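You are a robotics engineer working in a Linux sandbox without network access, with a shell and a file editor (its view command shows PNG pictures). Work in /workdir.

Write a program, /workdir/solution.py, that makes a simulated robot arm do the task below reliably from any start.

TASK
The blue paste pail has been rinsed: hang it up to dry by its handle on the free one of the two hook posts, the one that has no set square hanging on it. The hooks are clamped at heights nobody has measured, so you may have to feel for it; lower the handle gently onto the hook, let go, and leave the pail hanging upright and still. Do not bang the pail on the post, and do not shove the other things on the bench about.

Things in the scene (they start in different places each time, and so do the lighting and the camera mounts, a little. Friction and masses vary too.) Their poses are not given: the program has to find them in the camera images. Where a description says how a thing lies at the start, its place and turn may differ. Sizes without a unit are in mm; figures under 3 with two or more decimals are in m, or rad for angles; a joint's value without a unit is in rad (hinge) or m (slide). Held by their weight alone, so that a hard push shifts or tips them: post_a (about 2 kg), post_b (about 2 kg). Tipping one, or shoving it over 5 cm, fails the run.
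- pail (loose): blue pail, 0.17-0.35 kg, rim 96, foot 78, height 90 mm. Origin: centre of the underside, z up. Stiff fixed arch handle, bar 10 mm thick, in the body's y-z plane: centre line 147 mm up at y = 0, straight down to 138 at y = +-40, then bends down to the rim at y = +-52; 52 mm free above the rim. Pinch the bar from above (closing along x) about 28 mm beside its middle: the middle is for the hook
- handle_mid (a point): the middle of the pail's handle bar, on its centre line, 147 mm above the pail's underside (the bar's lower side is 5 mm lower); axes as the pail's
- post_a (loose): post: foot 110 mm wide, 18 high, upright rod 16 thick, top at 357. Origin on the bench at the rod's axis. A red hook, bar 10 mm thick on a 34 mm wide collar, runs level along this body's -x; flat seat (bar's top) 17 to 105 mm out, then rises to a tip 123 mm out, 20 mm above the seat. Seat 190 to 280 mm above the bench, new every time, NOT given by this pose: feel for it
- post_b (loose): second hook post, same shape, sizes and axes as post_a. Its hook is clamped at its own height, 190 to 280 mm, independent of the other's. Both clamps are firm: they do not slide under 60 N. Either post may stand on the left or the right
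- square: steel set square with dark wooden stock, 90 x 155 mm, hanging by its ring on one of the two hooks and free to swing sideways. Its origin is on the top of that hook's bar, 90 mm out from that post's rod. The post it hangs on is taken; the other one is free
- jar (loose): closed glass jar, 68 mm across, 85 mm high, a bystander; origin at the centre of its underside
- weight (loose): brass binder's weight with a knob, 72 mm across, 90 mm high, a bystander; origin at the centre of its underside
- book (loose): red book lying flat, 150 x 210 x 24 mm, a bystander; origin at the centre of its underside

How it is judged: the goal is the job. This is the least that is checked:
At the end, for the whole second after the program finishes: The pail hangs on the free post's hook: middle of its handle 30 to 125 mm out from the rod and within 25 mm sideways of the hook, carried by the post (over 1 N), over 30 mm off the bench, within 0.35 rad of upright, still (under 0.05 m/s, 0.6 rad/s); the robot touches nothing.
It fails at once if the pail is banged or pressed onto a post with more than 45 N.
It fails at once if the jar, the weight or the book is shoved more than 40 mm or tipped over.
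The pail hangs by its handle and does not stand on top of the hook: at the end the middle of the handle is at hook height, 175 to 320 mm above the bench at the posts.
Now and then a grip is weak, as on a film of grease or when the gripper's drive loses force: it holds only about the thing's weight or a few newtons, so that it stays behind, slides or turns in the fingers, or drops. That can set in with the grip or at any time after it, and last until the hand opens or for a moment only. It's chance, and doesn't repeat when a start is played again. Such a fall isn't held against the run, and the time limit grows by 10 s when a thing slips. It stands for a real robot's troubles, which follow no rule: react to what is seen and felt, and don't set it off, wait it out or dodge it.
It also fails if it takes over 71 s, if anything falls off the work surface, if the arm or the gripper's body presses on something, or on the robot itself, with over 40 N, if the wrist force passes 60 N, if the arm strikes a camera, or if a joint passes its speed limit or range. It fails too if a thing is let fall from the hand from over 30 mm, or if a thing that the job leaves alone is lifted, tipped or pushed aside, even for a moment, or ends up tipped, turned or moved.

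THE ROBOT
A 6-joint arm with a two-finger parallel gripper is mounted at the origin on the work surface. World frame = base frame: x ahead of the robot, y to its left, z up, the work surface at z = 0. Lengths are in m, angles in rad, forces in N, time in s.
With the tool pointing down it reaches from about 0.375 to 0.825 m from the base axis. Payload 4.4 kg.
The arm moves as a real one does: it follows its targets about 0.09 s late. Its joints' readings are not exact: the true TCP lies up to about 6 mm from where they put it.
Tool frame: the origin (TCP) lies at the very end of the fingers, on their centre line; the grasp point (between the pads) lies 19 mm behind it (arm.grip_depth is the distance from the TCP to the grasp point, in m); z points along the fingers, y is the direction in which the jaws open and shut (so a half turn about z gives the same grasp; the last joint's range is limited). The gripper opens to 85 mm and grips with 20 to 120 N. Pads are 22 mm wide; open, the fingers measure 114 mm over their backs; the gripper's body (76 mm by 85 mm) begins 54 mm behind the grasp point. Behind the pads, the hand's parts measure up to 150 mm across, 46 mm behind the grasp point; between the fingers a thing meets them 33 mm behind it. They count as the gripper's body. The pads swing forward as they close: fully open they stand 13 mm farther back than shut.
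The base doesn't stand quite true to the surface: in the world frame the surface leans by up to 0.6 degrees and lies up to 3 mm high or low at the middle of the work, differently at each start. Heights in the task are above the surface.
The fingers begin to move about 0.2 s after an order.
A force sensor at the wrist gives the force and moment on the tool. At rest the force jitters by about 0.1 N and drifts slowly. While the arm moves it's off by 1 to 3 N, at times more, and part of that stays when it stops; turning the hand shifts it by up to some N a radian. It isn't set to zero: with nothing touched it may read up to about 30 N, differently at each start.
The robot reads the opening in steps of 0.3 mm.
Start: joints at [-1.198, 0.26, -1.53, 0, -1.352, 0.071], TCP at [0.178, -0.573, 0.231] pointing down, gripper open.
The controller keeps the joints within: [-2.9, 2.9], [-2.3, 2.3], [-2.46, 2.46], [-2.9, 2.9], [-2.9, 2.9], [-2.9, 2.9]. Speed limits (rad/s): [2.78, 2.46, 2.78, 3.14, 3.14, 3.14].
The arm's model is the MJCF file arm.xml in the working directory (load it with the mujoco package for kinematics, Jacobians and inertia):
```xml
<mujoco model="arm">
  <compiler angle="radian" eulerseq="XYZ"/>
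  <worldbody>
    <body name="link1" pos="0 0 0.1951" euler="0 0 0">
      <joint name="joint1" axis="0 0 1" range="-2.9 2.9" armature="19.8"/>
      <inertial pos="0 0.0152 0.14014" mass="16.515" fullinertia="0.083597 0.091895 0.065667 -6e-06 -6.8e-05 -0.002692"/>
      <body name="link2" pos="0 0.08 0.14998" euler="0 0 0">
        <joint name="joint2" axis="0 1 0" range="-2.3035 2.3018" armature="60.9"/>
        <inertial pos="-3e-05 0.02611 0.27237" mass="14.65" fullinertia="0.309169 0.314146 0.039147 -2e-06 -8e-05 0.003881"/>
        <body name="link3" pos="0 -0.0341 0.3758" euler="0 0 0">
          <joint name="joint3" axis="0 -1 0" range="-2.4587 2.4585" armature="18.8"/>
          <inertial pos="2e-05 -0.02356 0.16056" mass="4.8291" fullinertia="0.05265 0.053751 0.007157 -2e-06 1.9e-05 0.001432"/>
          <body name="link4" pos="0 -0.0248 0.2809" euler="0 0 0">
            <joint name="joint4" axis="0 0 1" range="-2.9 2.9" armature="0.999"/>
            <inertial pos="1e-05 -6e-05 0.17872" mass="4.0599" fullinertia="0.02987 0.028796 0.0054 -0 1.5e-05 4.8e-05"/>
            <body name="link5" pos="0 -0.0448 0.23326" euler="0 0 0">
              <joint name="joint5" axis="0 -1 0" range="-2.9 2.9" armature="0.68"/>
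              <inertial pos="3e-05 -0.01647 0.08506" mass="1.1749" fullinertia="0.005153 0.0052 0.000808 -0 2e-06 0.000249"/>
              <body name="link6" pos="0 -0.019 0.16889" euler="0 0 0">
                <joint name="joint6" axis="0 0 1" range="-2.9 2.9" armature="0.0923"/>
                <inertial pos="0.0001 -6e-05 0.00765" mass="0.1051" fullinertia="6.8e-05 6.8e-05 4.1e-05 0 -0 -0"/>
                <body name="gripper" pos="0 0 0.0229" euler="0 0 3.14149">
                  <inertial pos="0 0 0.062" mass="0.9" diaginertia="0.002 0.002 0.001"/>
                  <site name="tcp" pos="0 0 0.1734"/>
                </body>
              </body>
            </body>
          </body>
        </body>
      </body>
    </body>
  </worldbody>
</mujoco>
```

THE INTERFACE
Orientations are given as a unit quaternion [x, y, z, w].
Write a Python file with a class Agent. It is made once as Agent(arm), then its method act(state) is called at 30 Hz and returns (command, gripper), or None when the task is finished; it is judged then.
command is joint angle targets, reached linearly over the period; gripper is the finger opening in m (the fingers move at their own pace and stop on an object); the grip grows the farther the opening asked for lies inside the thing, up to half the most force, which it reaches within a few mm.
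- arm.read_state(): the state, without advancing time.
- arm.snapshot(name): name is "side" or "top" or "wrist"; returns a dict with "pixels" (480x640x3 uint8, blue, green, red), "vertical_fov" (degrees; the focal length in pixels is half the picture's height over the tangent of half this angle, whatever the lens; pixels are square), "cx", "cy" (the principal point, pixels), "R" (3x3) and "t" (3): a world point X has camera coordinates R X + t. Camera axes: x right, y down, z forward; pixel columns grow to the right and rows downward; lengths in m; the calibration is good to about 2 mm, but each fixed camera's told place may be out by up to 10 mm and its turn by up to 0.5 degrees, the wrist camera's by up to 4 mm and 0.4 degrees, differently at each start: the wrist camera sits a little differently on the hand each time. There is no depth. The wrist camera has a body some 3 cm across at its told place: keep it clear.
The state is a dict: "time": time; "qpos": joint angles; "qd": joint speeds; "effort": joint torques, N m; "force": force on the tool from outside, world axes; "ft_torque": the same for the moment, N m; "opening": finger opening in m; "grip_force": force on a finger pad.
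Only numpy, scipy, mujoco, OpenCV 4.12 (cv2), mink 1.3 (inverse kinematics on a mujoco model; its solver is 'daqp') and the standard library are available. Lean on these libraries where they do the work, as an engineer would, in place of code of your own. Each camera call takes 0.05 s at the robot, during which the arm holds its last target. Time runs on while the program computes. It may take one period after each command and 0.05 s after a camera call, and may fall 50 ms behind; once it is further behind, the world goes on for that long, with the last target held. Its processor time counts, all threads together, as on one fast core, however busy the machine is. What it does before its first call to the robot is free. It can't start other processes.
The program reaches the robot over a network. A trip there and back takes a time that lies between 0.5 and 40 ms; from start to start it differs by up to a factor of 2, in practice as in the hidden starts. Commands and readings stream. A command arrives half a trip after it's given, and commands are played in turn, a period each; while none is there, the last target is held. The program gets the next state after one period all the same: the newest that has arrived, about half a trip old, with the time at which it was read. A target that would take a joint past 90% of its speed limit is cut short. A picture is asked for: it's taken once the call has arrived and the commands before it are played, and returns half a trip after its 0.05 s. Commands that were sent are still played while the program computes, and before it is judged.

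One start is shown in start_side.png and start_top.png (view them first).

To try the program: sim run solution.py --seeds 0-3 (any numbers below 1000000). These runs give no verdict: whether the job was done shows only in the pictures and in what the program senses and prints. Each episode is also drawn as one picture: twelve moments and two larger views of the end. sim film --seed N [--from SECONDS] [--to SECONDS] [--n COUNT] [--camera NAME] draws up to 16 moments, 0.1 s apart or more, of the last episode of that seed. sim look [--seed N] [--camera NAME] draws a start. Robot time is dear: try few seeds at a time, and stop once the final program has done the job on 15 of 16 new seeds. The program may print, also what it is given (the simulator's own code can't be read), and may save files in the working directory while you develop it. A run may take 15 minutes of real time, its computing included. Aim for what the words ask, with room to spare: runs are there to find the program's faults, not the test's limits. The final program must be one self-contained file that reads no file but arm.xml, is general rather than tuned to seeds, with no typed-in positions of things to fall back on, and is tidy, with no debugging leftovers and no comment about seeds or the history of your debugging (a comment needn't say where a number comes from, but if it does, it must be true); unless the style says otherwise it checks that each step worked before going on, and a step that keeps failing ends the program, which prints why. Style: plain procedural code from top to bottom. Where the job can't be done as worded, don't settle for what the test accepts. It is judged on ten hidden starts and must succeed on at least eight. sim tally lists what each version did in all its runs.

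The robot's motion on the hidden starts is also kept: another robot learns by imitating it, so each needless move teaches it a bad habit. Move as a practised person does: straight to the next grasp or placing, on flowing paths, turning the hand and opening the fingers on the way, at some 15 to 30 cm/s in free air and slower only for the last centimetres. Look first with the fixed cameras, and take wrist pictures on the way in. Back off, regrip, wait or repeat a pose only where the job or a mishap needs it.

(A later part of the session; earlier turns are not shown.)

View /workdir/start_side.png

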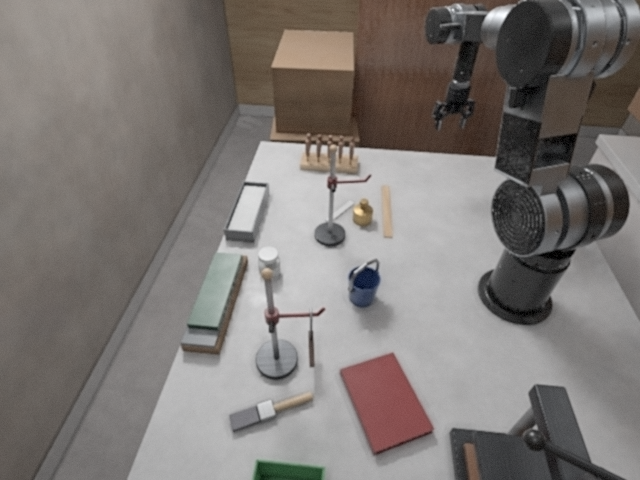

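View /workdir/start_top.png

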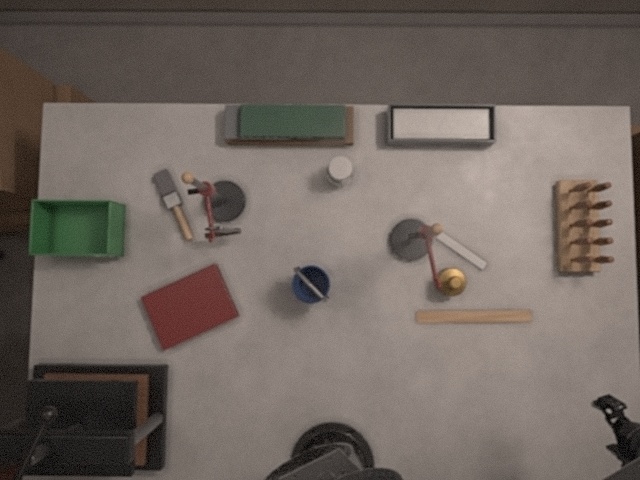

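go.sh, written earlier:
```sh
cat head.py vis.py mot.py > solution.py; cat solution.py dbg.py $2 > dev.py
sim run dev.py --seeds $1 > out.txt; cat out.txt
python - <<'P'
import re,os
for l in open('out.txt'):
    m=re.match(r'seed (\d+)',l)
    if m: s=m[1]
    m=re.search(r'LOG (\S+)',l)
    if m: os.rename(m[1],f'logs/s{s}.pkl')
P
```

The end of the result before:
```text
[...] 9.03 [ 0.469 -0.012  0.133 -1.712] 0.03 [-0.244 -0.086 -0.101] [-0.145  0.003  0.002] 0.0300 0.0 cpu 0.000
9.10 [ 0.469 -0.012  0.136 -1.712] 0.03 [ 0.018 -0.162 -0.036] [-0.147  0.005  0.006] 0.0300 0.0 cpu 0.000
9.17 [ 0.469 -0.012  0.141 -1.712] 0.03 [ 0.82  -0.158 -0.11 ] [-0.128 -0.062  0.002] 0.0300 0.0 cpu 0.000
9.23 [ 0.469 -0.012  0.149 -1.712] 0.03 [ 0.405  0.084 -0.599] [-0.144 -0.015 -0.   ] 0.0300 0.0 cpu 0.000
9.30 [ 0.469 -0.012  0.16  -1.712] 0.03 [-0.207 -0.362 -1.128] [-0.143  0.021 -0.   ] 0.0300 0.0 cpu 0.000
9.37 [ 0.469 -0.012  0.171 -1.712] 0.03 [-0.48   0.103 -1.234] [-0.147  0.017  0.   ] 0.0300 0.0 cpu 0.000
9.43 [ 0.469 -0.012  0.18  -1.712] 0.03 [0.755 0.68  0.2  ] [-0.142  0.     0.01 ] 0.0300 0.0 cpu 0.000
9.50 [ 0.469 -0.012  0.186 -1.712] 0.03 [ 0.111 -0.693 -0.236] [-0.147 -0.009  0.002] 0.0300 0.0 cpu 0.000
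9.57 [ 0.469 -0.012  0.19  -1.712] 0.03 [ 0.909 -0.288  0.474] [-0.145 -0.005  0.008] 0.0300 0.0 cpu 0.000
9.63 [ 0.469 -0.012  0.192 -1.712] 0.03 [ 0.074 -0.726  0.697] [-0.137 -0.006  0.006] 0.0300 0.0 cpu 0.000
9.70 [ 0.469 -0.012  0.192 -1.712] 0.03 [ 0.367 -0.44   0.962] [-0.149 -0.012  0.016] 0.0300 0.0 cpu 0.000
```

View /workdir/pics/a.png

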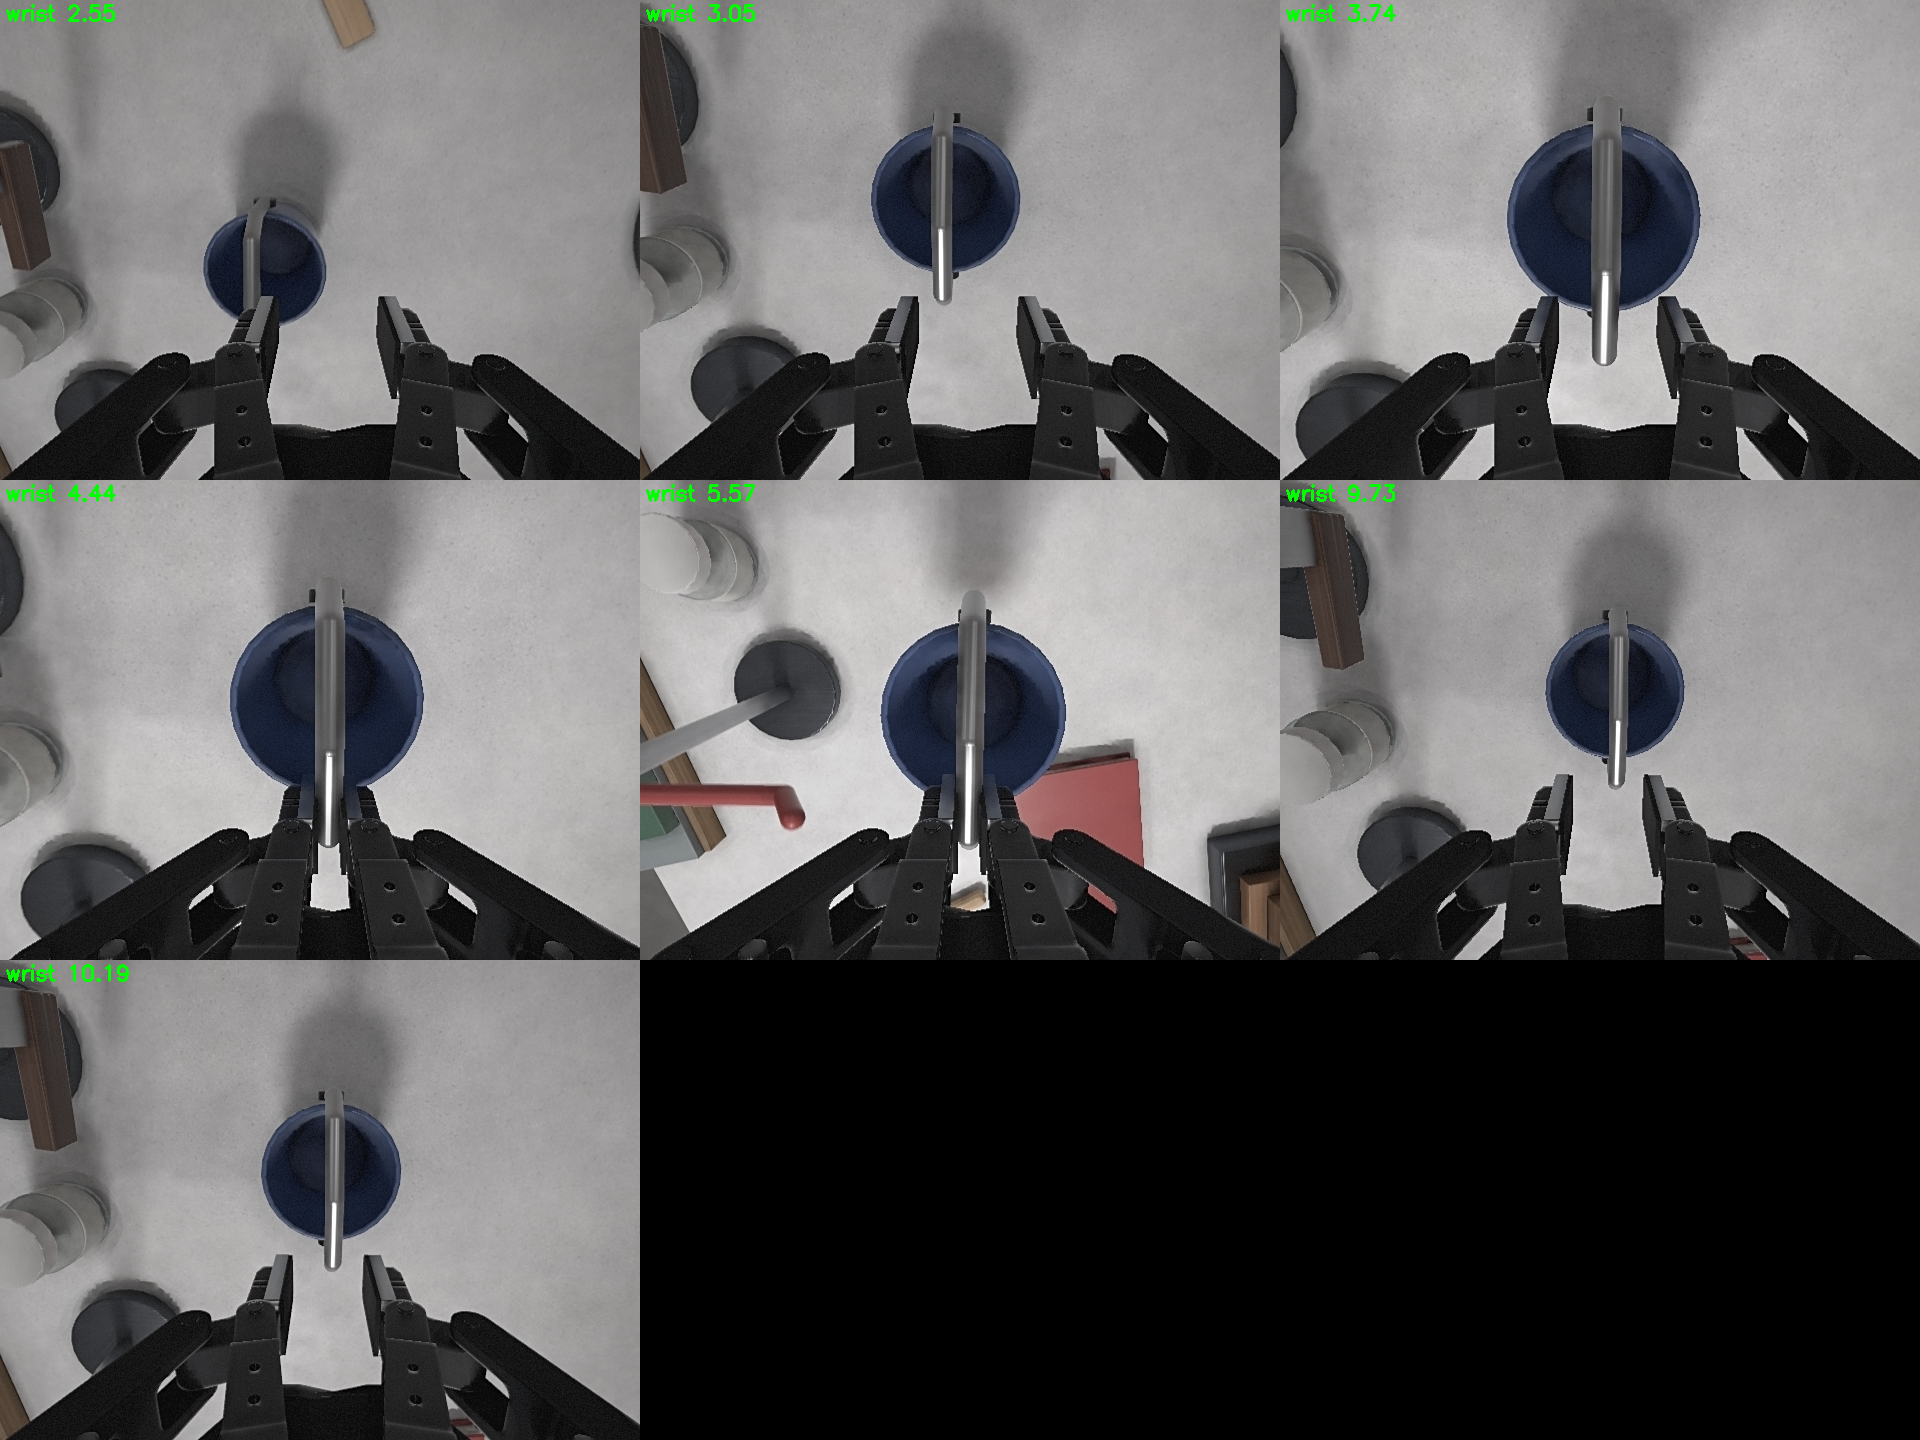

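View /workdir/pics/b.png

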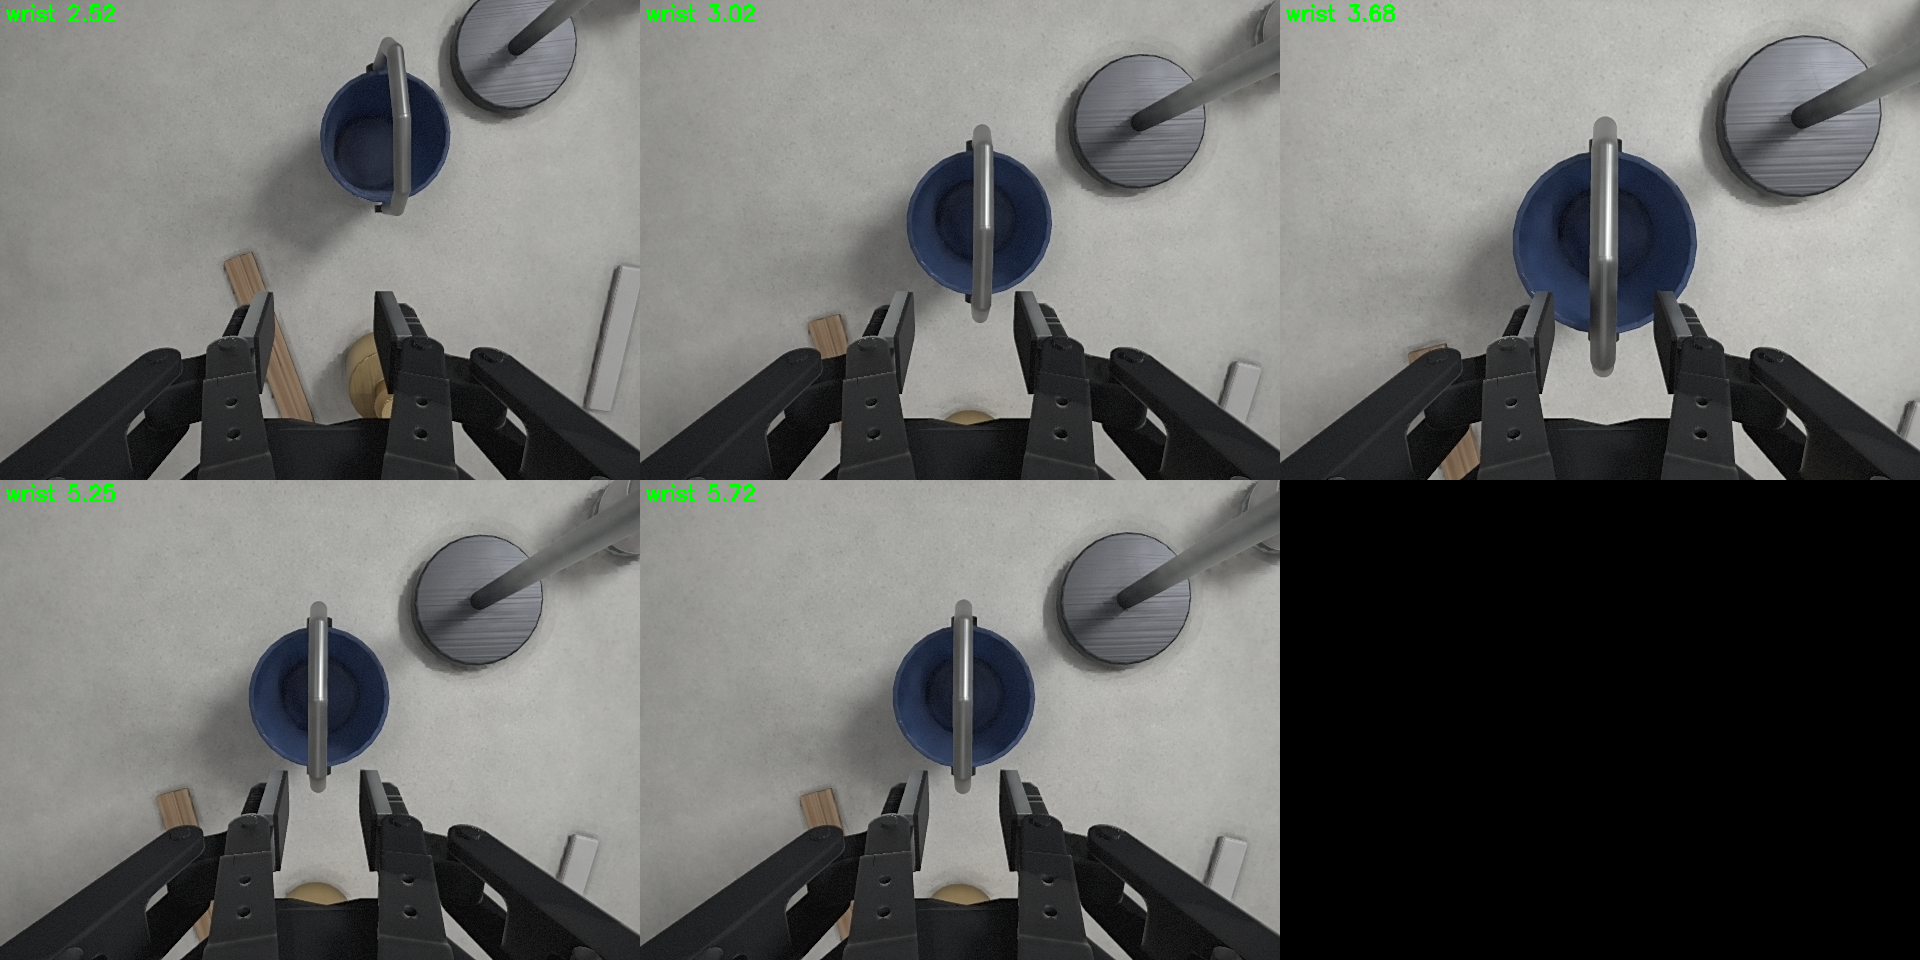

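```bash
cd /workdir; cat > cal.py <<'E'
from u import *
import re
exec(open('head.py').read()+open('vis.py').read()+open('mot.py').read())
np.set_printoptions(precision=4,suppress=True,linewidth=200)
K=0
def project(view, points):
    cam = (points - view["eye"]) @ view["R"].T
    n=cam[..., :2] / np.maximum(cam[..., 2:], 1e-3)
    return n*(1+K*(n**2).sum(-1,keepdims=True)) * view["f"] + view["centre"]
H={3:[ 0.6551,-0.1668,0.2029,0.0529],4:[0.7144,0.1841,0.241,-0.2448],5:[0.6708,-0.2381,0.2795,-0.1276],6:[0.6565,0.2991,0.211,-0.074]}
for s,h0 in H.items():
  L=pickle.load(open(f'logs/s{s}.pkl','rb'));V=[make_view(r) for n,k,r in L['shots'][7:]]
  for K in (-.03,0,.03,.06,.09):
    o=[]
    for vs in (V[:3],V[1:3],V[3:4],V[:4]):
      h,m2=fit_outline(vs,'red',hook_outline,h0,[.02,.02,.02,.1],(10,5,3,3));o+=[(h[2]-h0[2])*1000,m2]
    print(s,K,np.round(o,2))
E
python cal.py
```

```text
3 -0.03 [ 1.84  0.57  0.96  0.79 -2.    0.86  1.04  0.6 ]
3 0 [ 0.11  0.59 -0.48  0.76 -3.42  0.86 -0.7   0.64]
3 0.03 [-2.1   0.6  -3.01  0.71 -4.62  0.88 -2.87  0.63]
3 0.06 [-4.13  0.56 -2.16  0.72 -5.86  0.88 -3.5   0.59]
3 0.09 [-5.74  0.53 -4.15  0.69 -6.99  0.88 -4.92  0.58]
4 -0.03 [ 3.    0.74 -1.39  0.79 -4.56  0.86  1.56  0.7 ]
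4 0 [-0.15  0.7  -3.75  0.79 -5.43  0.84  0.11  0.71]
4 0.03 [-1.79  0.7  -6.54  0.78 -5.49  0.86 -0.67  0.71]
4 0.06 [-2.77  0.68 -8.68  0.78 -6.3   0.86 -1.54  0.68]
4 0.09 [-4.25  0.67 -4.78  0.65 -6.7   0.82 -2.24  0.67]
5 -0.03 [ 3.15  0.58  0.31  0.77 -4.53  0.86  0.48  0.59]
5 0 [-0.01  0.56 -3.55  0.69 -5.61  0.88 -0.36  0.61]
5 0.03 [-2.12  0.54 -1.77  0.7  -6.8   0.86 -2.04  0.6 ]
5 0.06 [-4.26  0.52 -3.19  0.68 -7.97  0.86 -3.65  0.58]
5 0.09 [-6.26  0.5  -4.65  0.66 -9.04  0.86 -5.07  0.55]
6 -0.03 [ 2.19  0.61 -1.19  0.79  0.36  0.61  2.69  0.61]
6 0 [ 0.05  0.61 -2.22  0.72 -0.96  0.61  0.66  0.61]
6 0.03 [-2.19  0.61 -2.65  0.72 -1.86  0.61 -1.14  0.58]
6 0.06 [-4.31  0.57 -3.2   0.69 -2.99  0.53 -3.4   0.57]
6 0.09 [-6.34  0.56 -4.    0.69 -3.7   0.53 -5.28  0.56]
```

```bash
cd /workdir; python - <<'E'
s=open('vis.py').read()
a=s.index('def find_pail');b=s.index('def align_side_view')
s=s[:a]+'''def blue_spot(blue):
    return largest_blob(blue, max(0.025, 0.4 * cv2.blur(blue, (9, 9)).max()))


def search_reaches(view, point, sizes):
    """Sizes in metres at a point, as pixels."""
    per_metre = view["f"] / np.linalg.norm(point - view["eye"])
    return [max(3, round(size * per_metre)) for size in sizes]


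def fit_standing(view, blob):
    """The pail standing upright at a blue patch, and how well that matches."""
    pail = np.append(back_project(view, blob, 0.075)[:2], np.zeros(4))
    reaches = search_reaches(view, pail[:3], (0.015, 0.008, 0.003))
    yaws = np.linspace(-np.pi / 2, np.pi / 2, 36, endpoint=False)
    along = np.linspace(-0.035, 0.035, 15)
    bar = np.column_stack([0 * along, along, np.interp(along, HANDLE[:, 1], HANDLE[:, 2])])
    for _ in range(3):
        lines = project(view, np.array([bar @ rot_z(yaw).T for yaw in yaws]) + pail[:3])
        pail[3] = yaws[np.argmin(sample(view["blue"], lines).mean(axis=1))]
        pail, match = fit_outline([view], "blue", pail_outline, pail, [0.02, 0.02, 0, 0.2, 0, 0], reaches)
    return pail, match


'''+s[b:]
open('vis.py','w').write(s)
s=open('mot.py').read()
s=s.replace('''    pail, match = find_pail(top)
''','''    blob = blue_spot(in_reach(top, top["blue"], RIM_Z))
    if blob is None:
        raise Failure("the pail is not to be seen")
    pail, _ = fit_standing(top, blob)
''')
s=s.replace('''    scene.pail, match = find_pail(wrist_view(robot))
''','''    view = wrist_view(robot)
    robot.arm.snapshot("side"); robot.arm.snapshot("top")
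    scene.pail, match = fit_standing(view, blue_spot(view["blue"]))
''')
s=s.replace('''[0.001, 0.004, 0.003, 0.15], (24, 8, 3))''','''[0.001, 0.004, 0.008, 0.2], (28, 14, 6, 3))''')
s=s.replace('''    return slip, match > 0.4 and abs(slip[2]) < 0.006 and abs(slip[3]) < 0.1''','''    return slip, match''').replace('''and whether it is still held about as it was."""''','''and how well that matches the picture."""''')
a=s.index('def carry_to_hook');b=s.index('def put_back')
s=s[:a]+'''def carry_to_hook(robot, scene, held, flip):
    """Lift the pail, thread its handle over the hook's tip and lower it until the hook bears.
    Returns how that ended, and the way that the hand came."""
    course = new_course(plan_carry(robot, scene, invert(held), flip),
                        [(0.010, 0.012), (0.018, 0.03), (0.04, 0.07), (0.14, 0.12), (0.22, FREE_SPEED)])
    start, looks, views = course.left, [0.15, 0.11, 0.075, 0.036], []
    lifted, squeeze, pace = False, [], 1.0
    while not course.done:
        squeeze.append(robot.state["grip_force"])
        jolted = len(squeeze) > 12 and abs(squeeze[-7] - squeeze[-8]) > 4
        hook_due = looks and course.left <= looks[0]
        if hook_due or jolted or (not lifted and course.left < start - 0.04):
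            lifted, squeeze = True, squeeze[-7:] if jolted else squeeze
            view = wrist_view(robot)
            slip, match = measure_slip(view, held)
            firm = match > 0.4 and abs(slip[2]) < 0.005 and abs(slip[3]) < 0.1
            if not firm and course.left > PAST_TIP:
                yield from brake(robot, course)
                return "the pail slipped", course.trail
            if hook_due:
                looks.pop(0)
                views.append(view)
                hook, hook_match = fit_outline(views[-2:], "red", hook_outline, scene.hook, [0.01, 0.01, 0.005, 0.1],
                                               (40, 20, 10, 4) if len(views) < 3 else (12, 6, 3))
                print("hook", robot.state["time"], hook, hook_match)
                if hook_match > 0.3:
                    scene.hook = hook
                elif len(views) == 2:
                    yield from brake(robot, course)
                    return "the hook was not where expected", course.trail
            if match > 0.4:
                course.aim = compose(hanging(scene.hook, flip, HANG_OUT, -OVERRUN), invert(held))
                moved = to_world(slipped_pose(held, slip), UP * HANDLE_Z) - to_world(held, UP * HANDLE_Z)
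                course.aim = shifted(course.aim, -axes_of(course.aim) @ moved)
            else:
                pace = 0.3
        if not holding(robot):
            yield from brake(robot, course)
            return "the pail slipped out", course.trail
        yield from advance(robot, course, pace)
        push = force_change(robot)
        if course.left < PAST_TIP and push[2] > (1.5 if course.left < 2 * OVERRUN else 3):
            print("touch", robot.state["time"], measured_hand(robot)[2] - course.aim[2] - OVERRUN)
            yield from stop_here(robot)
            return "seated", course.trail
        if course.left < start - 0.06 and np.linalg.norm(push) > (4 if course.left < 0.11 else 9):
            print("bump", robot.state["time"], push, course.left)
            yield from stop_here(robot)
            return "the pail touched something", course.trail
    return "the hook was not felt", course.trail


'''+s[b:]
s=s.replace("[(0.02, 0.025), (0.12, 0.2)])","[(0.015, 0.022), (0.03, 0.09), (0.1, FREE_SPEED)])")
open('mot.py','w').write(s)
s=open('head.py').read()
s=s.replace('OVERRUN = 0.007','OVERRUN = 0.007\nPAST_TIP = 0.045')
open('head.py','w').write(s)
E
cat > inj1.py <<'E'
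_adv=advance
def advance(robot,course,pace=1.0):
    if robot.fingers==SHUT and holding(robot) and 0.15<course.left<0.19 and not hasattr(robot,'inj'):
        robot.inj=1; robot.fingers=0.03; print('INJECT drop',robot.state['time'],robot.hand)
    yield from _adv(robot,course,pace)
E
bash go.sh 8-11 inj1.py | grep -vE "drawn|  slip|pail [0-9]|plan|grip"
```

```text
seed 8: ran (8.99 s, 0.05 s of it while the program computed)
  peaks (forces smoothed over 0.04 s; joint_speed as a share of its limit): {'wrist_N': 12.14, 'joint_speed': 0.28}
  printed:
    INJECT drop 5.8083 [ 0.3835  0.3122  0.241  -1.398  -0.0035  0.0016]
    hook 6.0417 [0.5903 0.3839 0.2315 0.1621] 0.5510204081632653
    the pail slipped out 6.275
    hang 7.0417 [ 0.09  -0.     0.005 -0.     0.   ]
    again [ 0.4601  0.4282  0.     -0.2777  0.      0.    ] 0.15853658536585366
    Stopped: the pail is not standing
    LOG logs/92973675212.pkl end 7.5083
seed 9: ran (8.26 s, 0.06 s of it while the program computed)
  peaks (forces smoothed over 0.04 s; joint_speed as a share of its limit): {'wrist_N': 3.47, 'joint_speed': 0.25}
  printed:
    INJECT drop 5.075 [ 0.4205 -0.112   0.2326 -1.3349 -0.0016  0.0012]
    hook 5.3083 [ 0.6566 -0.1578  0.2243  0.1307] 0.3673469387755102
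    the pail slipped out 5.5333
    hang 6.3 [0.09  0.    0.005 0.    0.   ]
    again [ 0.3349 -0.142   0.     -0.5258  0.      0.    ] 0.27058823529411763
    Stopped: the pail is not standing
    LOG logs/94000382277.pkl end 6.7667
seed 10: ran (8.87 s, 0.06 s of it while the program computed)
  peaks (forces smoothed over 0.04 s; joint_speed as a share of its limit): {'wrist_N': 4.17, 'joint_speed': 0.52}
  printed:
    INJECT drop 5.7333 [ 0.4562  0.088   0.266   1.4434 -0.2021  0.001 ]
    hook 5.9333 [ 0.654   0.1223  0.2772 -0.2097] 0.6326530612244898
    the pail slipped out 6.1667
    hang 6.9333 [0.09  0.    0.005 0.    0.   ]
    again [ 0.3436  0.1312  0.     -1.6752  0.      0.    ] 0.1839080459770115
    Stopped: the pail is not standing
    LOG logs/91166943893.pkl end 7.3917
seed 11: ran (9.19 s)
  peaks (forces smoothed over 0.04 s; joint_speed as a share of its limit): {'wrist_N': 3.95, 'joint_speed': 0.42}
  printed:
    INJECT drop 6.0417 [ 0.3948  0.366   0.2467 -1.8562 -0.0024 -0.0018]
    hook 6.2417 [ 0.6074  0.327   0.2393 -0.2348] 0.30612244897959184
    the pail slipped out 6.475
    hang 7.2417 [ 0.09  -0.     0.005  0.     0.   ]
    again [ 0.3313  0.5676  0.     -1.2514  0.      0.    ] 0.21951219512195122
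    Stopped: the pail is not standing
    LOG logs/94046686797.pkl end 7.7083
4 run
```

```bash
cd /workdir; mkdir -p keep; for s in 8 9 10 11; do cp logs/s$s.pkl keep/drop$s.pkl; done; python - <<'E'
from u import *
ims=[]
for s in (8,9,10,11):
    L=pickle.load(open(f'logs/s{s}.pkl','rb')); ims+=[r['pixels'] for n,k,r in L['shots'][-3:]]
cv2.imwrite('pics/a.png',grid(ims,3))
E
```

View /workdir/pics/a.png

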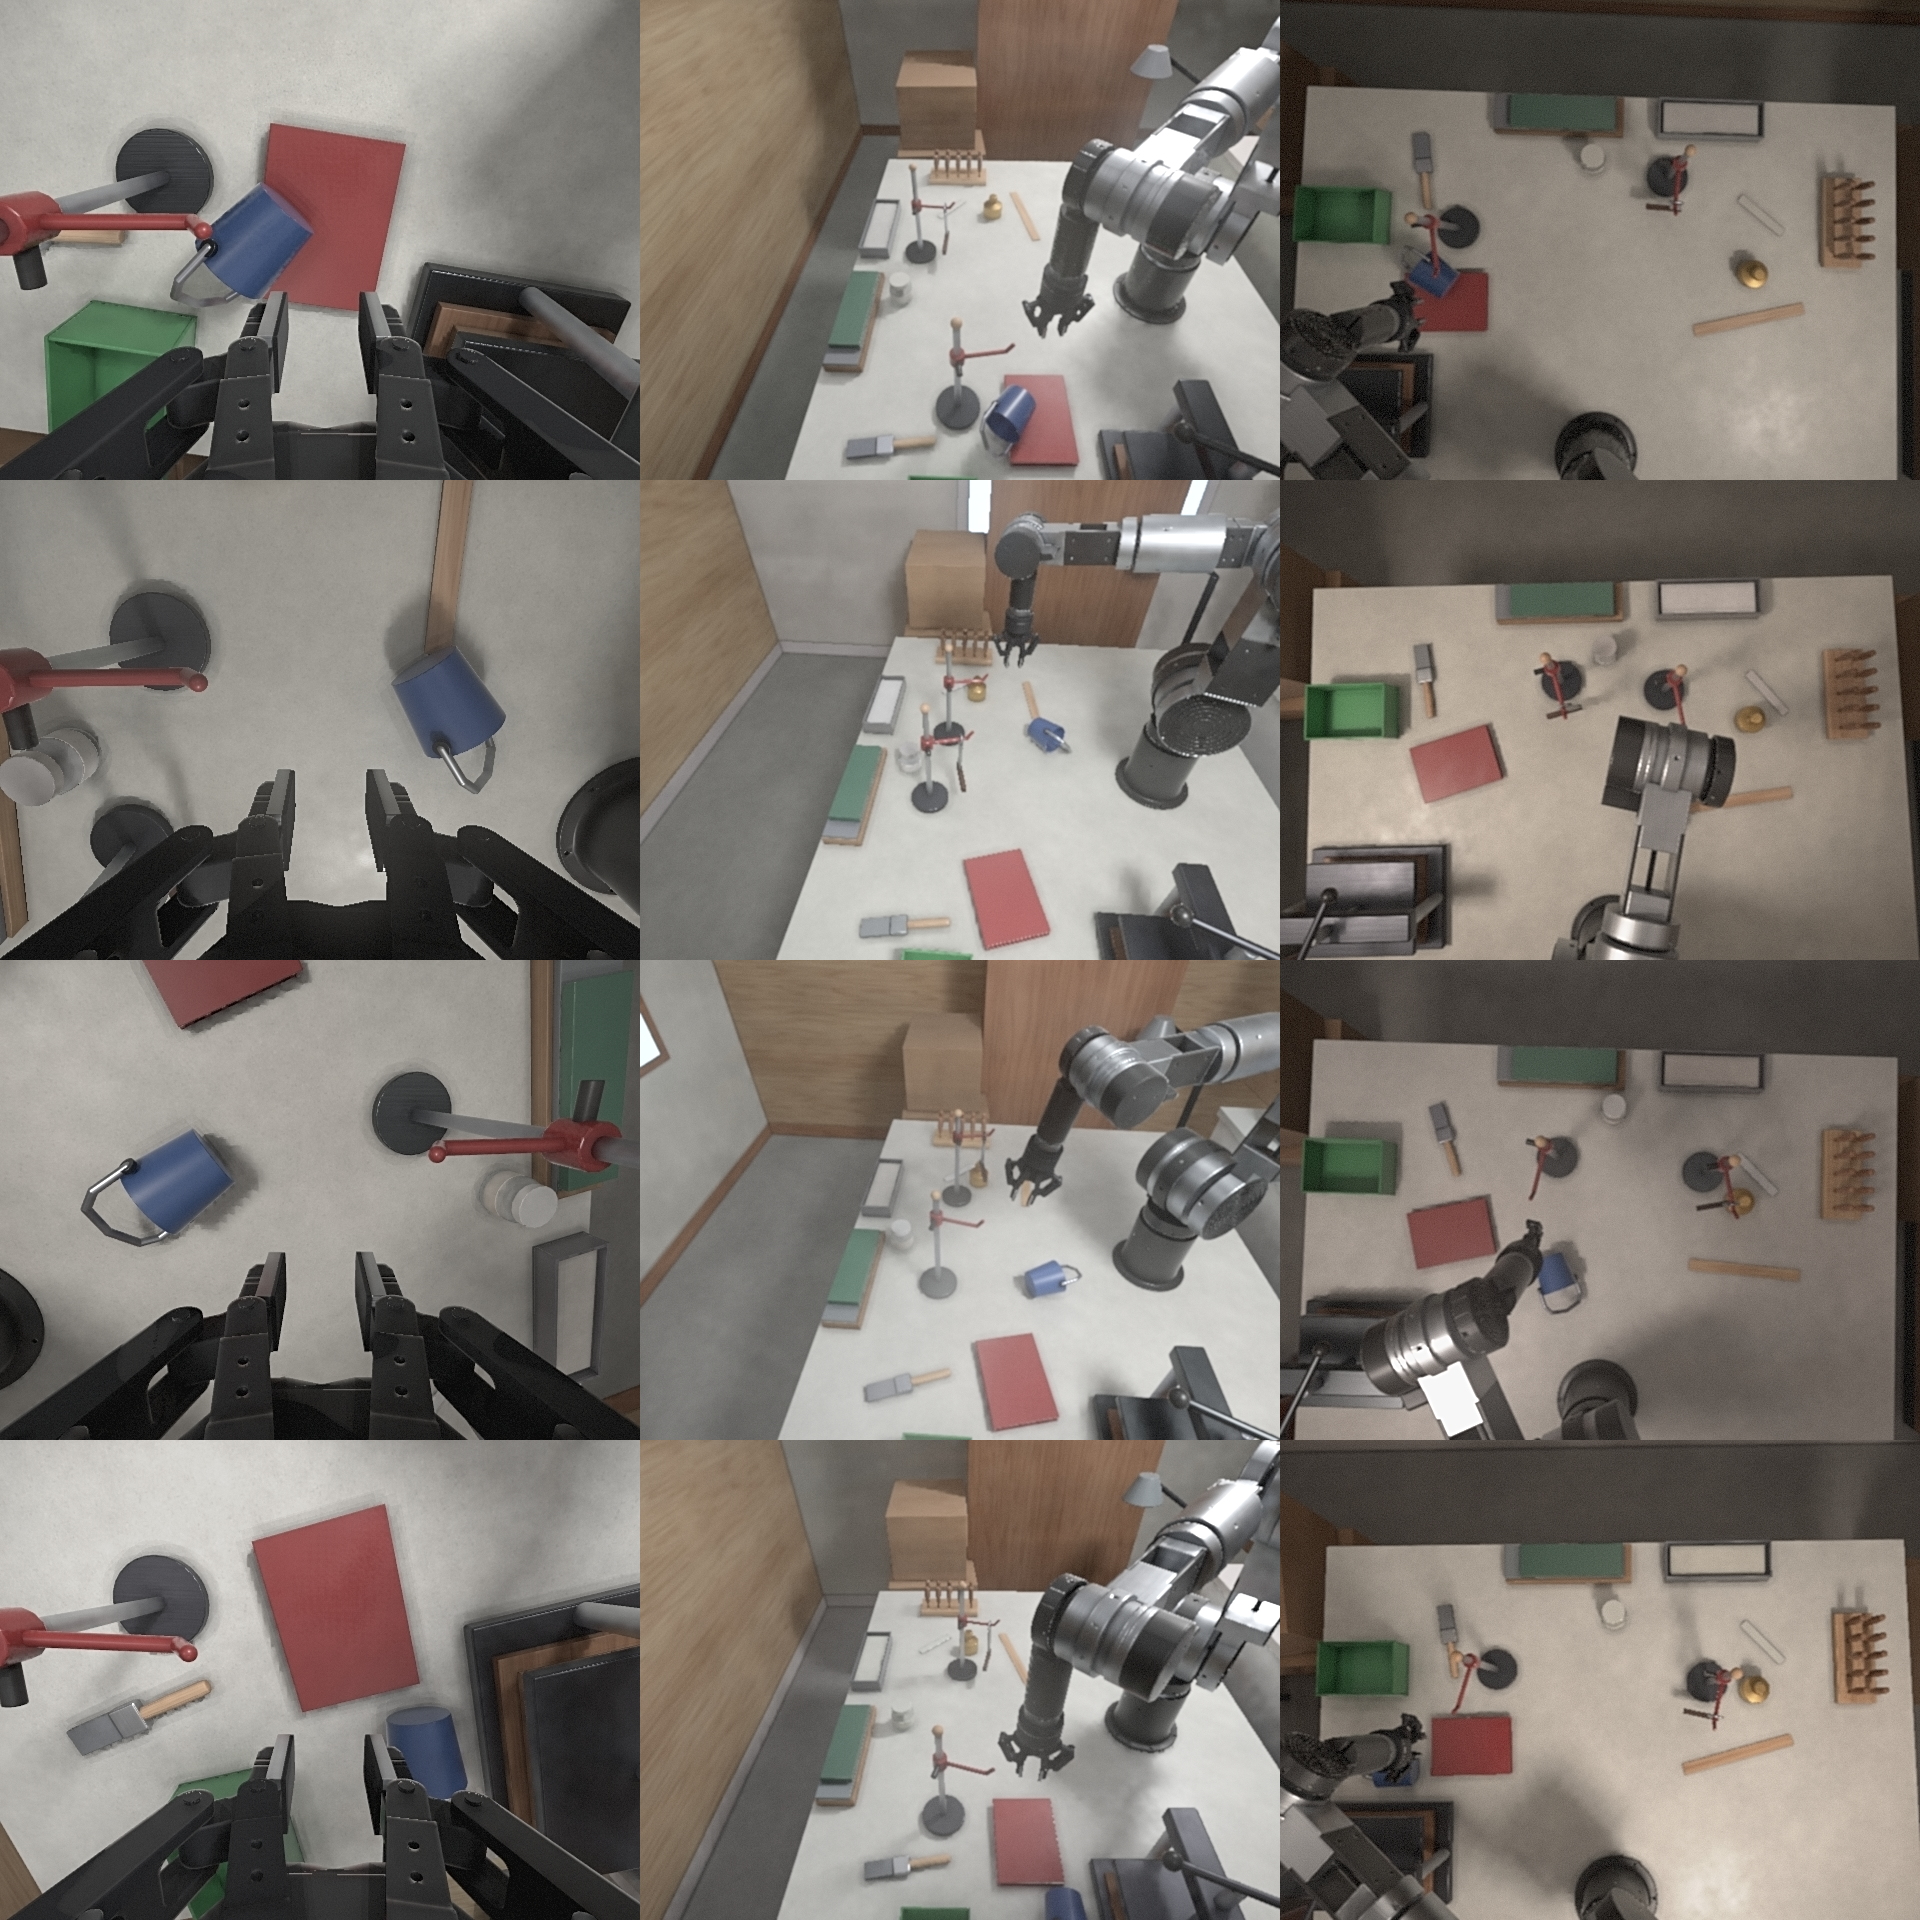

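```bash
cd /workdir; bash go.sh 8-19 >/dev/null; grep -vE "drawn|pail [0-9]|plan|grip|printed|LOG" out.txt | cut -c1-110 | sed 's/peaks.*limit)//'
```

```text
seed 8: ran (11.35 s, 0.05 s of it while the program computed)
  : {'wrist_N': 12.14, 'joint_speed': 
       slip [-0.0001 -0.0005  0.0004  0.0098] 0.8421052631578947
       slip [-0.0001 -0.0005  0.0003  0.0107] 0.8289473684210527
    hook 6.0417 [0.5903 0.3839 0.2315 0.1619] 0.5510204081632653
       slip [-0.0001 -0.0005  0.0004  0.0095] 0.8157894736842105
    hook 6.4417 [0.588  0.3809 0.2367 0.1684] 0.5714285714285714
       slip [-0.0001 -0.0004  0.0004  0.0077] 0.8026315789473685
    hook 6.875 [0.5878 0.3816 0.2345 0.1734] 0.7142857142857143
       slip [-0.0001 -0.0004  0.0004  0.0091] 0.75
    hook 7.4417 [0.5869 0.3814 0.2341 0.1712] 0.7755102040816326
    touch 8.675 -2.2222831391132715e-05
    seated 8.7083
    hang 9.8083 [0.0904 0.0004 0.0049 0.0015 0.825 ]
    hang 9.9 [0.0905 0.0006 0.0045 0.0027 0.8375]
    hang 9.9917 [0.0903 0.0003 0.0047 0.0012 0.8375]
    The pail hangs on the free hook.
seed 9: ran (10.68 s, 0.06 s of it while the program computed)
  : {'wrist_N': 6.53, 'joint_speed': 0
       slip [ 0.     -0.0017  0.0022  0.0096] 0.6842105263157895
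       slip [-0.     -0.0017  0.0017  0.0066] 0.6753246753246753
    hook 5.3083 [ 0.6565 -0.1576  0.2245  0.1333] 0.3673469387755102
       slip [-0.     -0.0017  0.0017  0.0065] 0.7142857142857143
    hook 5.7 [ 0.651  -0.156   0.2319  0.1644] 0.5
       slip [ 0.     -0.0016  0.0016  0.0086] 0.6493506493506493
    hook 6.1333 [ 0.6498 -0.1568  0.2347  0.1652] 0.7244897959183674
       slip [-0.     -0.0015  0.0017  0.0084] 0.5974025974025974
    hook 6.725 [ 0.6491 -0.1558  0.2313  0.1632] 0.7551020408163265
    touch 7.9917 -0.0005842121843374288
    seated 8.025
    hang 9.125 [ 0.0904 -0.0005  0.0042  0.0106  0.7531]
    hang 9.2167 [ 0.0901 -0.0004  0.0038  0.006   0.7037]
    hang 9.3167 [ 0.0901 -0.0007  0.0035  0.0091  0.7531]
    The pail hangs on the free hook.
seed 10: ran (11.21 s, 0.05 s of it while the program computed)
  : {'wrist_N': 6.19, 'joint_speed': 0
       slip [-0.     -0.0007  0.0016  0.0416] 0.42105263157894735
       slip [-0.0001 -0.0012  0.0036  0.0327] 0.5789473684210527
    hook 5.925 [ 0.6539  0.1223  0.2774 -0.2091] 0.6530612244897959
       slip [-0.0001 -0.0011  0.0028  0.0309] 0.4868421052631579
    hook 6.3583 [ 0.6516  0.1226  0.2789 -0.2141] 0.6836734693877551
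       slip [ 0.     -0.0008  0.0016  0.041 ] 0.4342105263157895
    hook 6.7833 [ 0.6519  0.1219  0.2775 -0.2166] 0.7857142857142857
       slip [-0.0001 -0.0016  0.0038  0.0313] 0.5
    hook 7.35 [ 0.6512  0.1212  0.2757 -0.2211] 0.7959183673469388
    touch 8.5167 0.0011243595465701478
    seated 8.55
    hang 9.65 [0.0926 0.0016 0.0052 0.0528 0.625 ]
    hang 9.75 [0.0923 0.0014 0.0053 0.0541 0.625 ]
    hang 9.8417 [0.0919 0.0011 0.0056 0.0639 0.6375]
    The pail hangs on the free hook.
seed 11: ran (11.54 s, 0.05 s of it while the program computed)
  : {'wrist_N': 6.11, 'joint_speed': 0
       slip [-0.     -0.0014  0.002   0.0178] 0.75
       slip [-0.0001 -0.0014  0.0019  0.0174] 0.7894736842105263
    hook 6.2917 [ 0.6058  0.3215  0.24   -0.2785] 0.2857142857142857
       slip [-0.     -0.0013  0.002   0.0161] 0.7368421052631579
    hook 6.725 [ 0.6038  0.3197  0.2429 -0.2871] 0.40816326530612246
       slip [-0.     -0.0014  0.002   0.018 ] 0.72
    hook 7.1583 [ 0.6057  0.3203  0.2399 -0.2835] 0.6632653061224489
       slip [ 0.     -0.0013  0.002   0.0185] 0.6933333333333334
    hook 7.725 [ 0.6038  0.3208  0.2396 -0.2853] 0.7551020408163265
    touch 8.8583 0.0014147761183096524
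    seated 8.8917
    hang 9.9917 [ 0.0912 -0.0003  0.0057  0.0157  0.8395]
    hang 10.0917 [ 0.0911 -0.0003  0.0055  0.0185  0.7901]
    hang 10.1833 [ 0.0911 -0.0005  0.0057  0.0188  0.8272]
    The pail hangs on the free hook.
seed 12: ran (10.17 s)
  : {'wrist_N': 8.42, 'joint_speed': 0
       slip [ 0.     -0.0002  0.0004  0.0115] 0.6052631578947368
       slip [ 0.     -0.      0.0002  0.0151] 0.6052631578947368
    hook 4.7417 [ 0.5825 -0.1426  0.2679 -0.2128] 0.2857142857142857
       slip [0.     0.0005 0.0002 0.0126] 0.5526315789473685
    hook 5.1667 [ 0.5781 -0.1419  0.2732 -0.1924] 0.42857142857142855
       slip [-0.      0.0005  0.0003  0.0107] 0.5
    hook 5.6 [ 0.5779 -0.1413  0.2723 -0.1876] 0.673469387755102
       slip [-0.      0.0003  0.0002  0.0105] 0.5526315789473685
    hook 6.1667 [ 0.5773 -0.1411  0.2717 -0.1891] 0.8061224489795918
    touch 7.4667 -0.0006236150306912153
    seated 7.5
    hang 8.6 [0.09   0.0005 0.0039 0.0052 0.6875]
    hang 8.7 [ 0.0897  0.0004  0.0039 -0.0055  0.65  ]
    hang 8.8 [ 0.0898  0.0001  0.0038 -0.0091  0.6375]
    The pail hangs on the free hook.
seed 13: ran (13.68 s)
  : {'wrist_N': 3.77, 'joint_speed': 0
       slip [ 0.     -0.0044 -0.001   0.0331] 0.47368421052631576
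       slip [ 0.     -0.0042  0.      0.028 ] 0.42105263157894735
    hook 4.8333 [ 0.6648 -0.2697  0.2852 -0.1458] 0.673469387755102
       slip [ 0.     -0.0044 -0.0009  0.0328] 0.42105263157894735
    hook 5.2333 [ 0.6658 -0.2693  0.2841 -0.1444] 0.6632653061224489
       slip [-0.0001 -0.0045 -0.0008  0.0301] 0.47368421052631576
    hook 5.6667 [ 0.6666 -0.2683  0.2814 -0.1413] 0.7959183673469388
       slip [-0.     -0.0041 -0.0003  0.0264] 0.35526315789473684
    hook 6.2333 [ 0.6662 -0.2681  0.2804 -0.1438] 0.7959183673469388
    touch 10.9917 -0.0039243491877286535
    seated 11.025
    hang 12.125 [ 0.0903 -0.0003  0.005   0.033   0.7625]
    hang 12.2167 [ 0.0904 -0.0009  0.0051  0.0286  0.7215]
    hang 12.3167 [ 0.0903 -0.0012  0.0046  0.0217  0.725 ]
    The pail hangs on the free hook.
seed 14: ran (11.21 s)
  : {'wrist_N': 6.65, 'joint_speed': 0
       slip [-0.     -0.0019  0.0012  0.0099] 0.8831168831168831
       slip [ 0.     -0.0018  0.0014  0.0116] 0.8571428571428571
    hook 5.75 [ 0.64   -0.1403  0.2437  0.2036] 0.7142857142857143
       slip [ 0.     -0.0018  0.0013  0.011 ] 0.8311688311688312
    hook 6.15 [ 0.6394 -0.1397  0.2451  0.204 ] 0.7040816326530612
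       slip [-0.     -0.002   0.0013  0.0093] 0.8051948051948052
    hook 6.5833 [ 0.6392 -0.1397  0.2446  0.205 ] 0.7755102040816326
       slip [-0.0001 -0.002   0.0013  0.0082] 0.7402597402597403
    hook 7.1833 [ 0.6387 -0.1396  0.2446  0.2037] 0.826530612244898
    touch 8.5167 -0.0016714564309507013
    seated 8.55
    hang 9.65 [ 0.0896 -0.0007  0.0035 -0.0206  0.7901]
    hang 9.75 [ 0.0897 -0.001   0.0037 -0.0138  0.7901]
    hang 9.85 [ 0.0896 -0.0004  0.0033 -0.0087  0.8025]
    The pail hangs on the free hook.
seed 15: ran (26.21 s, 0.05 s of it while the program computed)
  : {'wrist_N': 15.16, 'joint_speed': 
       slip [0.     0.0019 0.003  0.0221] 0.6842105263157895
       slip [-0.0001  0.0023 -0.0003  0.1977] 0.625
    the pail slipped 6.55
    hang 10.0833 [0.09  0.    0.005 0.    0.   ]
    again [0.4616 0.1236 0.     0.3608 0.     0.    ] 0.5833333333333334
    again [ 0.461   0.1277  0.     -0.7146  0.      0.    ] 0.7471264367816092
       slip [0.     0.0025 0.0047 0.047 ] 0.7272727272727273
       slip [-0.      0.0026  0.0048  0.0454] 0.7662337662337663
    hook 18.9417 [ 0.691   0.3364  0.278  -0.2723] 0.5714285714285714
       slip [-0.      0.0026  0.0046  0.0462] 0.7792207792207793
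    hook 19.3417 [ 0.6867  0.3332  0.2857 -0.2671] 0.3877551020408163
       slip [-0.0001  0.0028  0.0059  0.0413] 0.6282051282051282
    the pail slipped 19.975
    hang 24.2417 [0.09  0.    0.005 0.    0.   ]
    again [ 0.4366  0.1581  0.     -0.5708  0.      0.    ] 0.04938271604938271
    Stopped: the pail is not standing
seed 16: ran (10.61 s, 0.06 s of it while the program computed)
  : {'wrist_N': 12.67, 'joint_speed': 
       slip [ 0.     -0.0002  0.0015 -0.0025] 0.7662337662337663
       slip [ 0.0001  0.0001  0.0016 -0.0026] 0.7142857142857143
    hook 5.1917 [ 0.7237 -0.204   0.2703 -0.0955] 0.3673469387755102
       slip [ 0.0001  0.0001  0.0016 -0.0029] 0.7142857142857143
    hook 5.5917 [ 0.7232 -0.2039  0.271  -0.0937] 0.5408163265306123
       slip [ 0.      0.0002  0.0017 -0.0033] 0.7402597402597403
    hook 6.025 [ 0.7232 -0.2036  0.2707 -0.0929] 0.7448979591836735
       slip [-0.      0.0003  0.0019 -0.0052] 0.6753246753246753
    hook 6.5833 [ 0.7224 -0.2028  0.2688 -0.0896] 0.7959183673469388
    touch 7.9167 -0.00028656596316880504
    seated 7.95
    hang 9.05 [0.0895 0.0008 0.0045 0.0044 0.775 ]
    hang 9.15 [0.0896 0.0013 0.0046 0.0055 0.8125]
    hang 9.2417 [0.0895 0.0008 0.0045 0.0049 0.8625]
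    The pail hangs on the free hook.
seed 17: ran (10.82 s, 0.05 s of it while the program computed)
  : {'wrist_N': 12.04, 'joint_speed': 
       slip [ 0.      0.0011  0.0019 -0.0023] 0.6578947368421053
       slip [ 0.      0.0007  0.0019 -0.0011] 0.6578947368421053
    hook 5.525 [ 0.738   0.0671  0.1958 -0.0809] 0.46938775510204084
       slip [-0.      0.0006  0.002  -0.0024] 0.6363636363636364
    hook 5.925 [ 0.7362  0.066   0.1984 -0.0806] 0.5612244897959183
       slip [ 0.0001  0.0008  0.0019 -0.0027] 0.6578947368421053
    hook 6.3583 [ 0.7356  0.0661  0.1988 -0.0782] 0.7551020408163265
       slip [ 0.0001  0.0008  0.0018 -0.0019] 0.618421052631579
    hook 6.925 [ 0.7351  0.067   0.1956 -0.0806] 0.8061224489795918
    touch 8.125 0.000857420429856876
    seated 8.1583
    hang 9.2583 [0.0904 0.0019 0.0059 0.0093 0.7407]
    hang 9.3583 [0.0905 0.0026 0.0063 0.0042 0.6914]
    hang 9.4583 [0.0904 0.0017 0.0058 0.0024 0.716 ]
    The pail hangs on the free hook.
seed 18: ran (21.58 s, 0.05 s of it while the program computed)
  : {'wrist_N': 7.09, 'joint_speed': 0
       slip [-0.0002 -0.0013  0.0048 -0.0048] 0.5974025974025974
       slip [-0.0002 -0.0014  0.0052 -0.0103] 0.5974025974025974
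    the pail slipped 7.1167
    hang 11.5167 [0.09  0.    0.005 0.    0.   ]
    again [0.4167 0.1565 0.     0.92   0.     0.    ] 0.7625
       slip [-0.0001 -0.0014  0.0011  0.0105] 0.6710526315789473
       slip [-0.0001 -0.0013  0.0012  0.0067] 0.6103896103896104
    hook 16.2083 [ 0.6547 -0.3335  0.203  -0.2656] 0.46938775510204084
       slip [ 0.     -0.0011  0.0011  0.0078] 0.6052631578947368
    hook 16.6083 [ 0.6527 -0.3315  0.2078 -0.2478] 0.5816326530612245
       slip [-0.     -0.0012  0.0012  0.0097] 0.5789473684210527
    hook 17.0333 [ 0.652  -0.3319  0.2103 -0.2496] 0.7448979591836735
       slip [-0.     -0.0011  0.001   0.0098] 0.5866666666666667
    hook 17.5917 [ 0.6519 -0.3306  0.2065 -0.252 ] 0.8367346938775511
    touch 18.8917 -0.0012354497576849638
    seated 18.925
    hang 20.025 [0.0906 0.0008 0.0039 0.0073 0.7531]
    hang 20.125 [0.0904 0.0009 0.0039 0.0051 0.7654]
    hang 20.225 [0.0904 0.0006 0.0038 0.0044 0.6667]
    The pail hangs on the free hook.
seed 19: ran (11.68 s, 0.08 s of it while the program computed)
  : {'wrist_N': 4.37, 'joint_speed': 0
       slip [-0.      0.0021  0.0029  0.0073] 0.8552631578947368
       slip [0.    0.002 0.003 0.007] 0.8421052631578947
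    hook 5.55 [ 0.6954 -0.1907  0.2717 -0.2493] 0.32653061224489793
       slip [0.     0.0023 0.003  0.0068] 0.7894736842105263
    hook 5.9833 [ 0.6922 -0.189   0.2779 -0.241 ] 0.2857142857142857
    the hook was not where expected 6.1833
    hang 9.75 [ 0.09  -0.     0.005  0.     0.   ]
    again [ 0.4852 -0.0303  0.     -0.2618  0.      0.    ] 0.0
    Stopped: the pail is not standing
12 run
```

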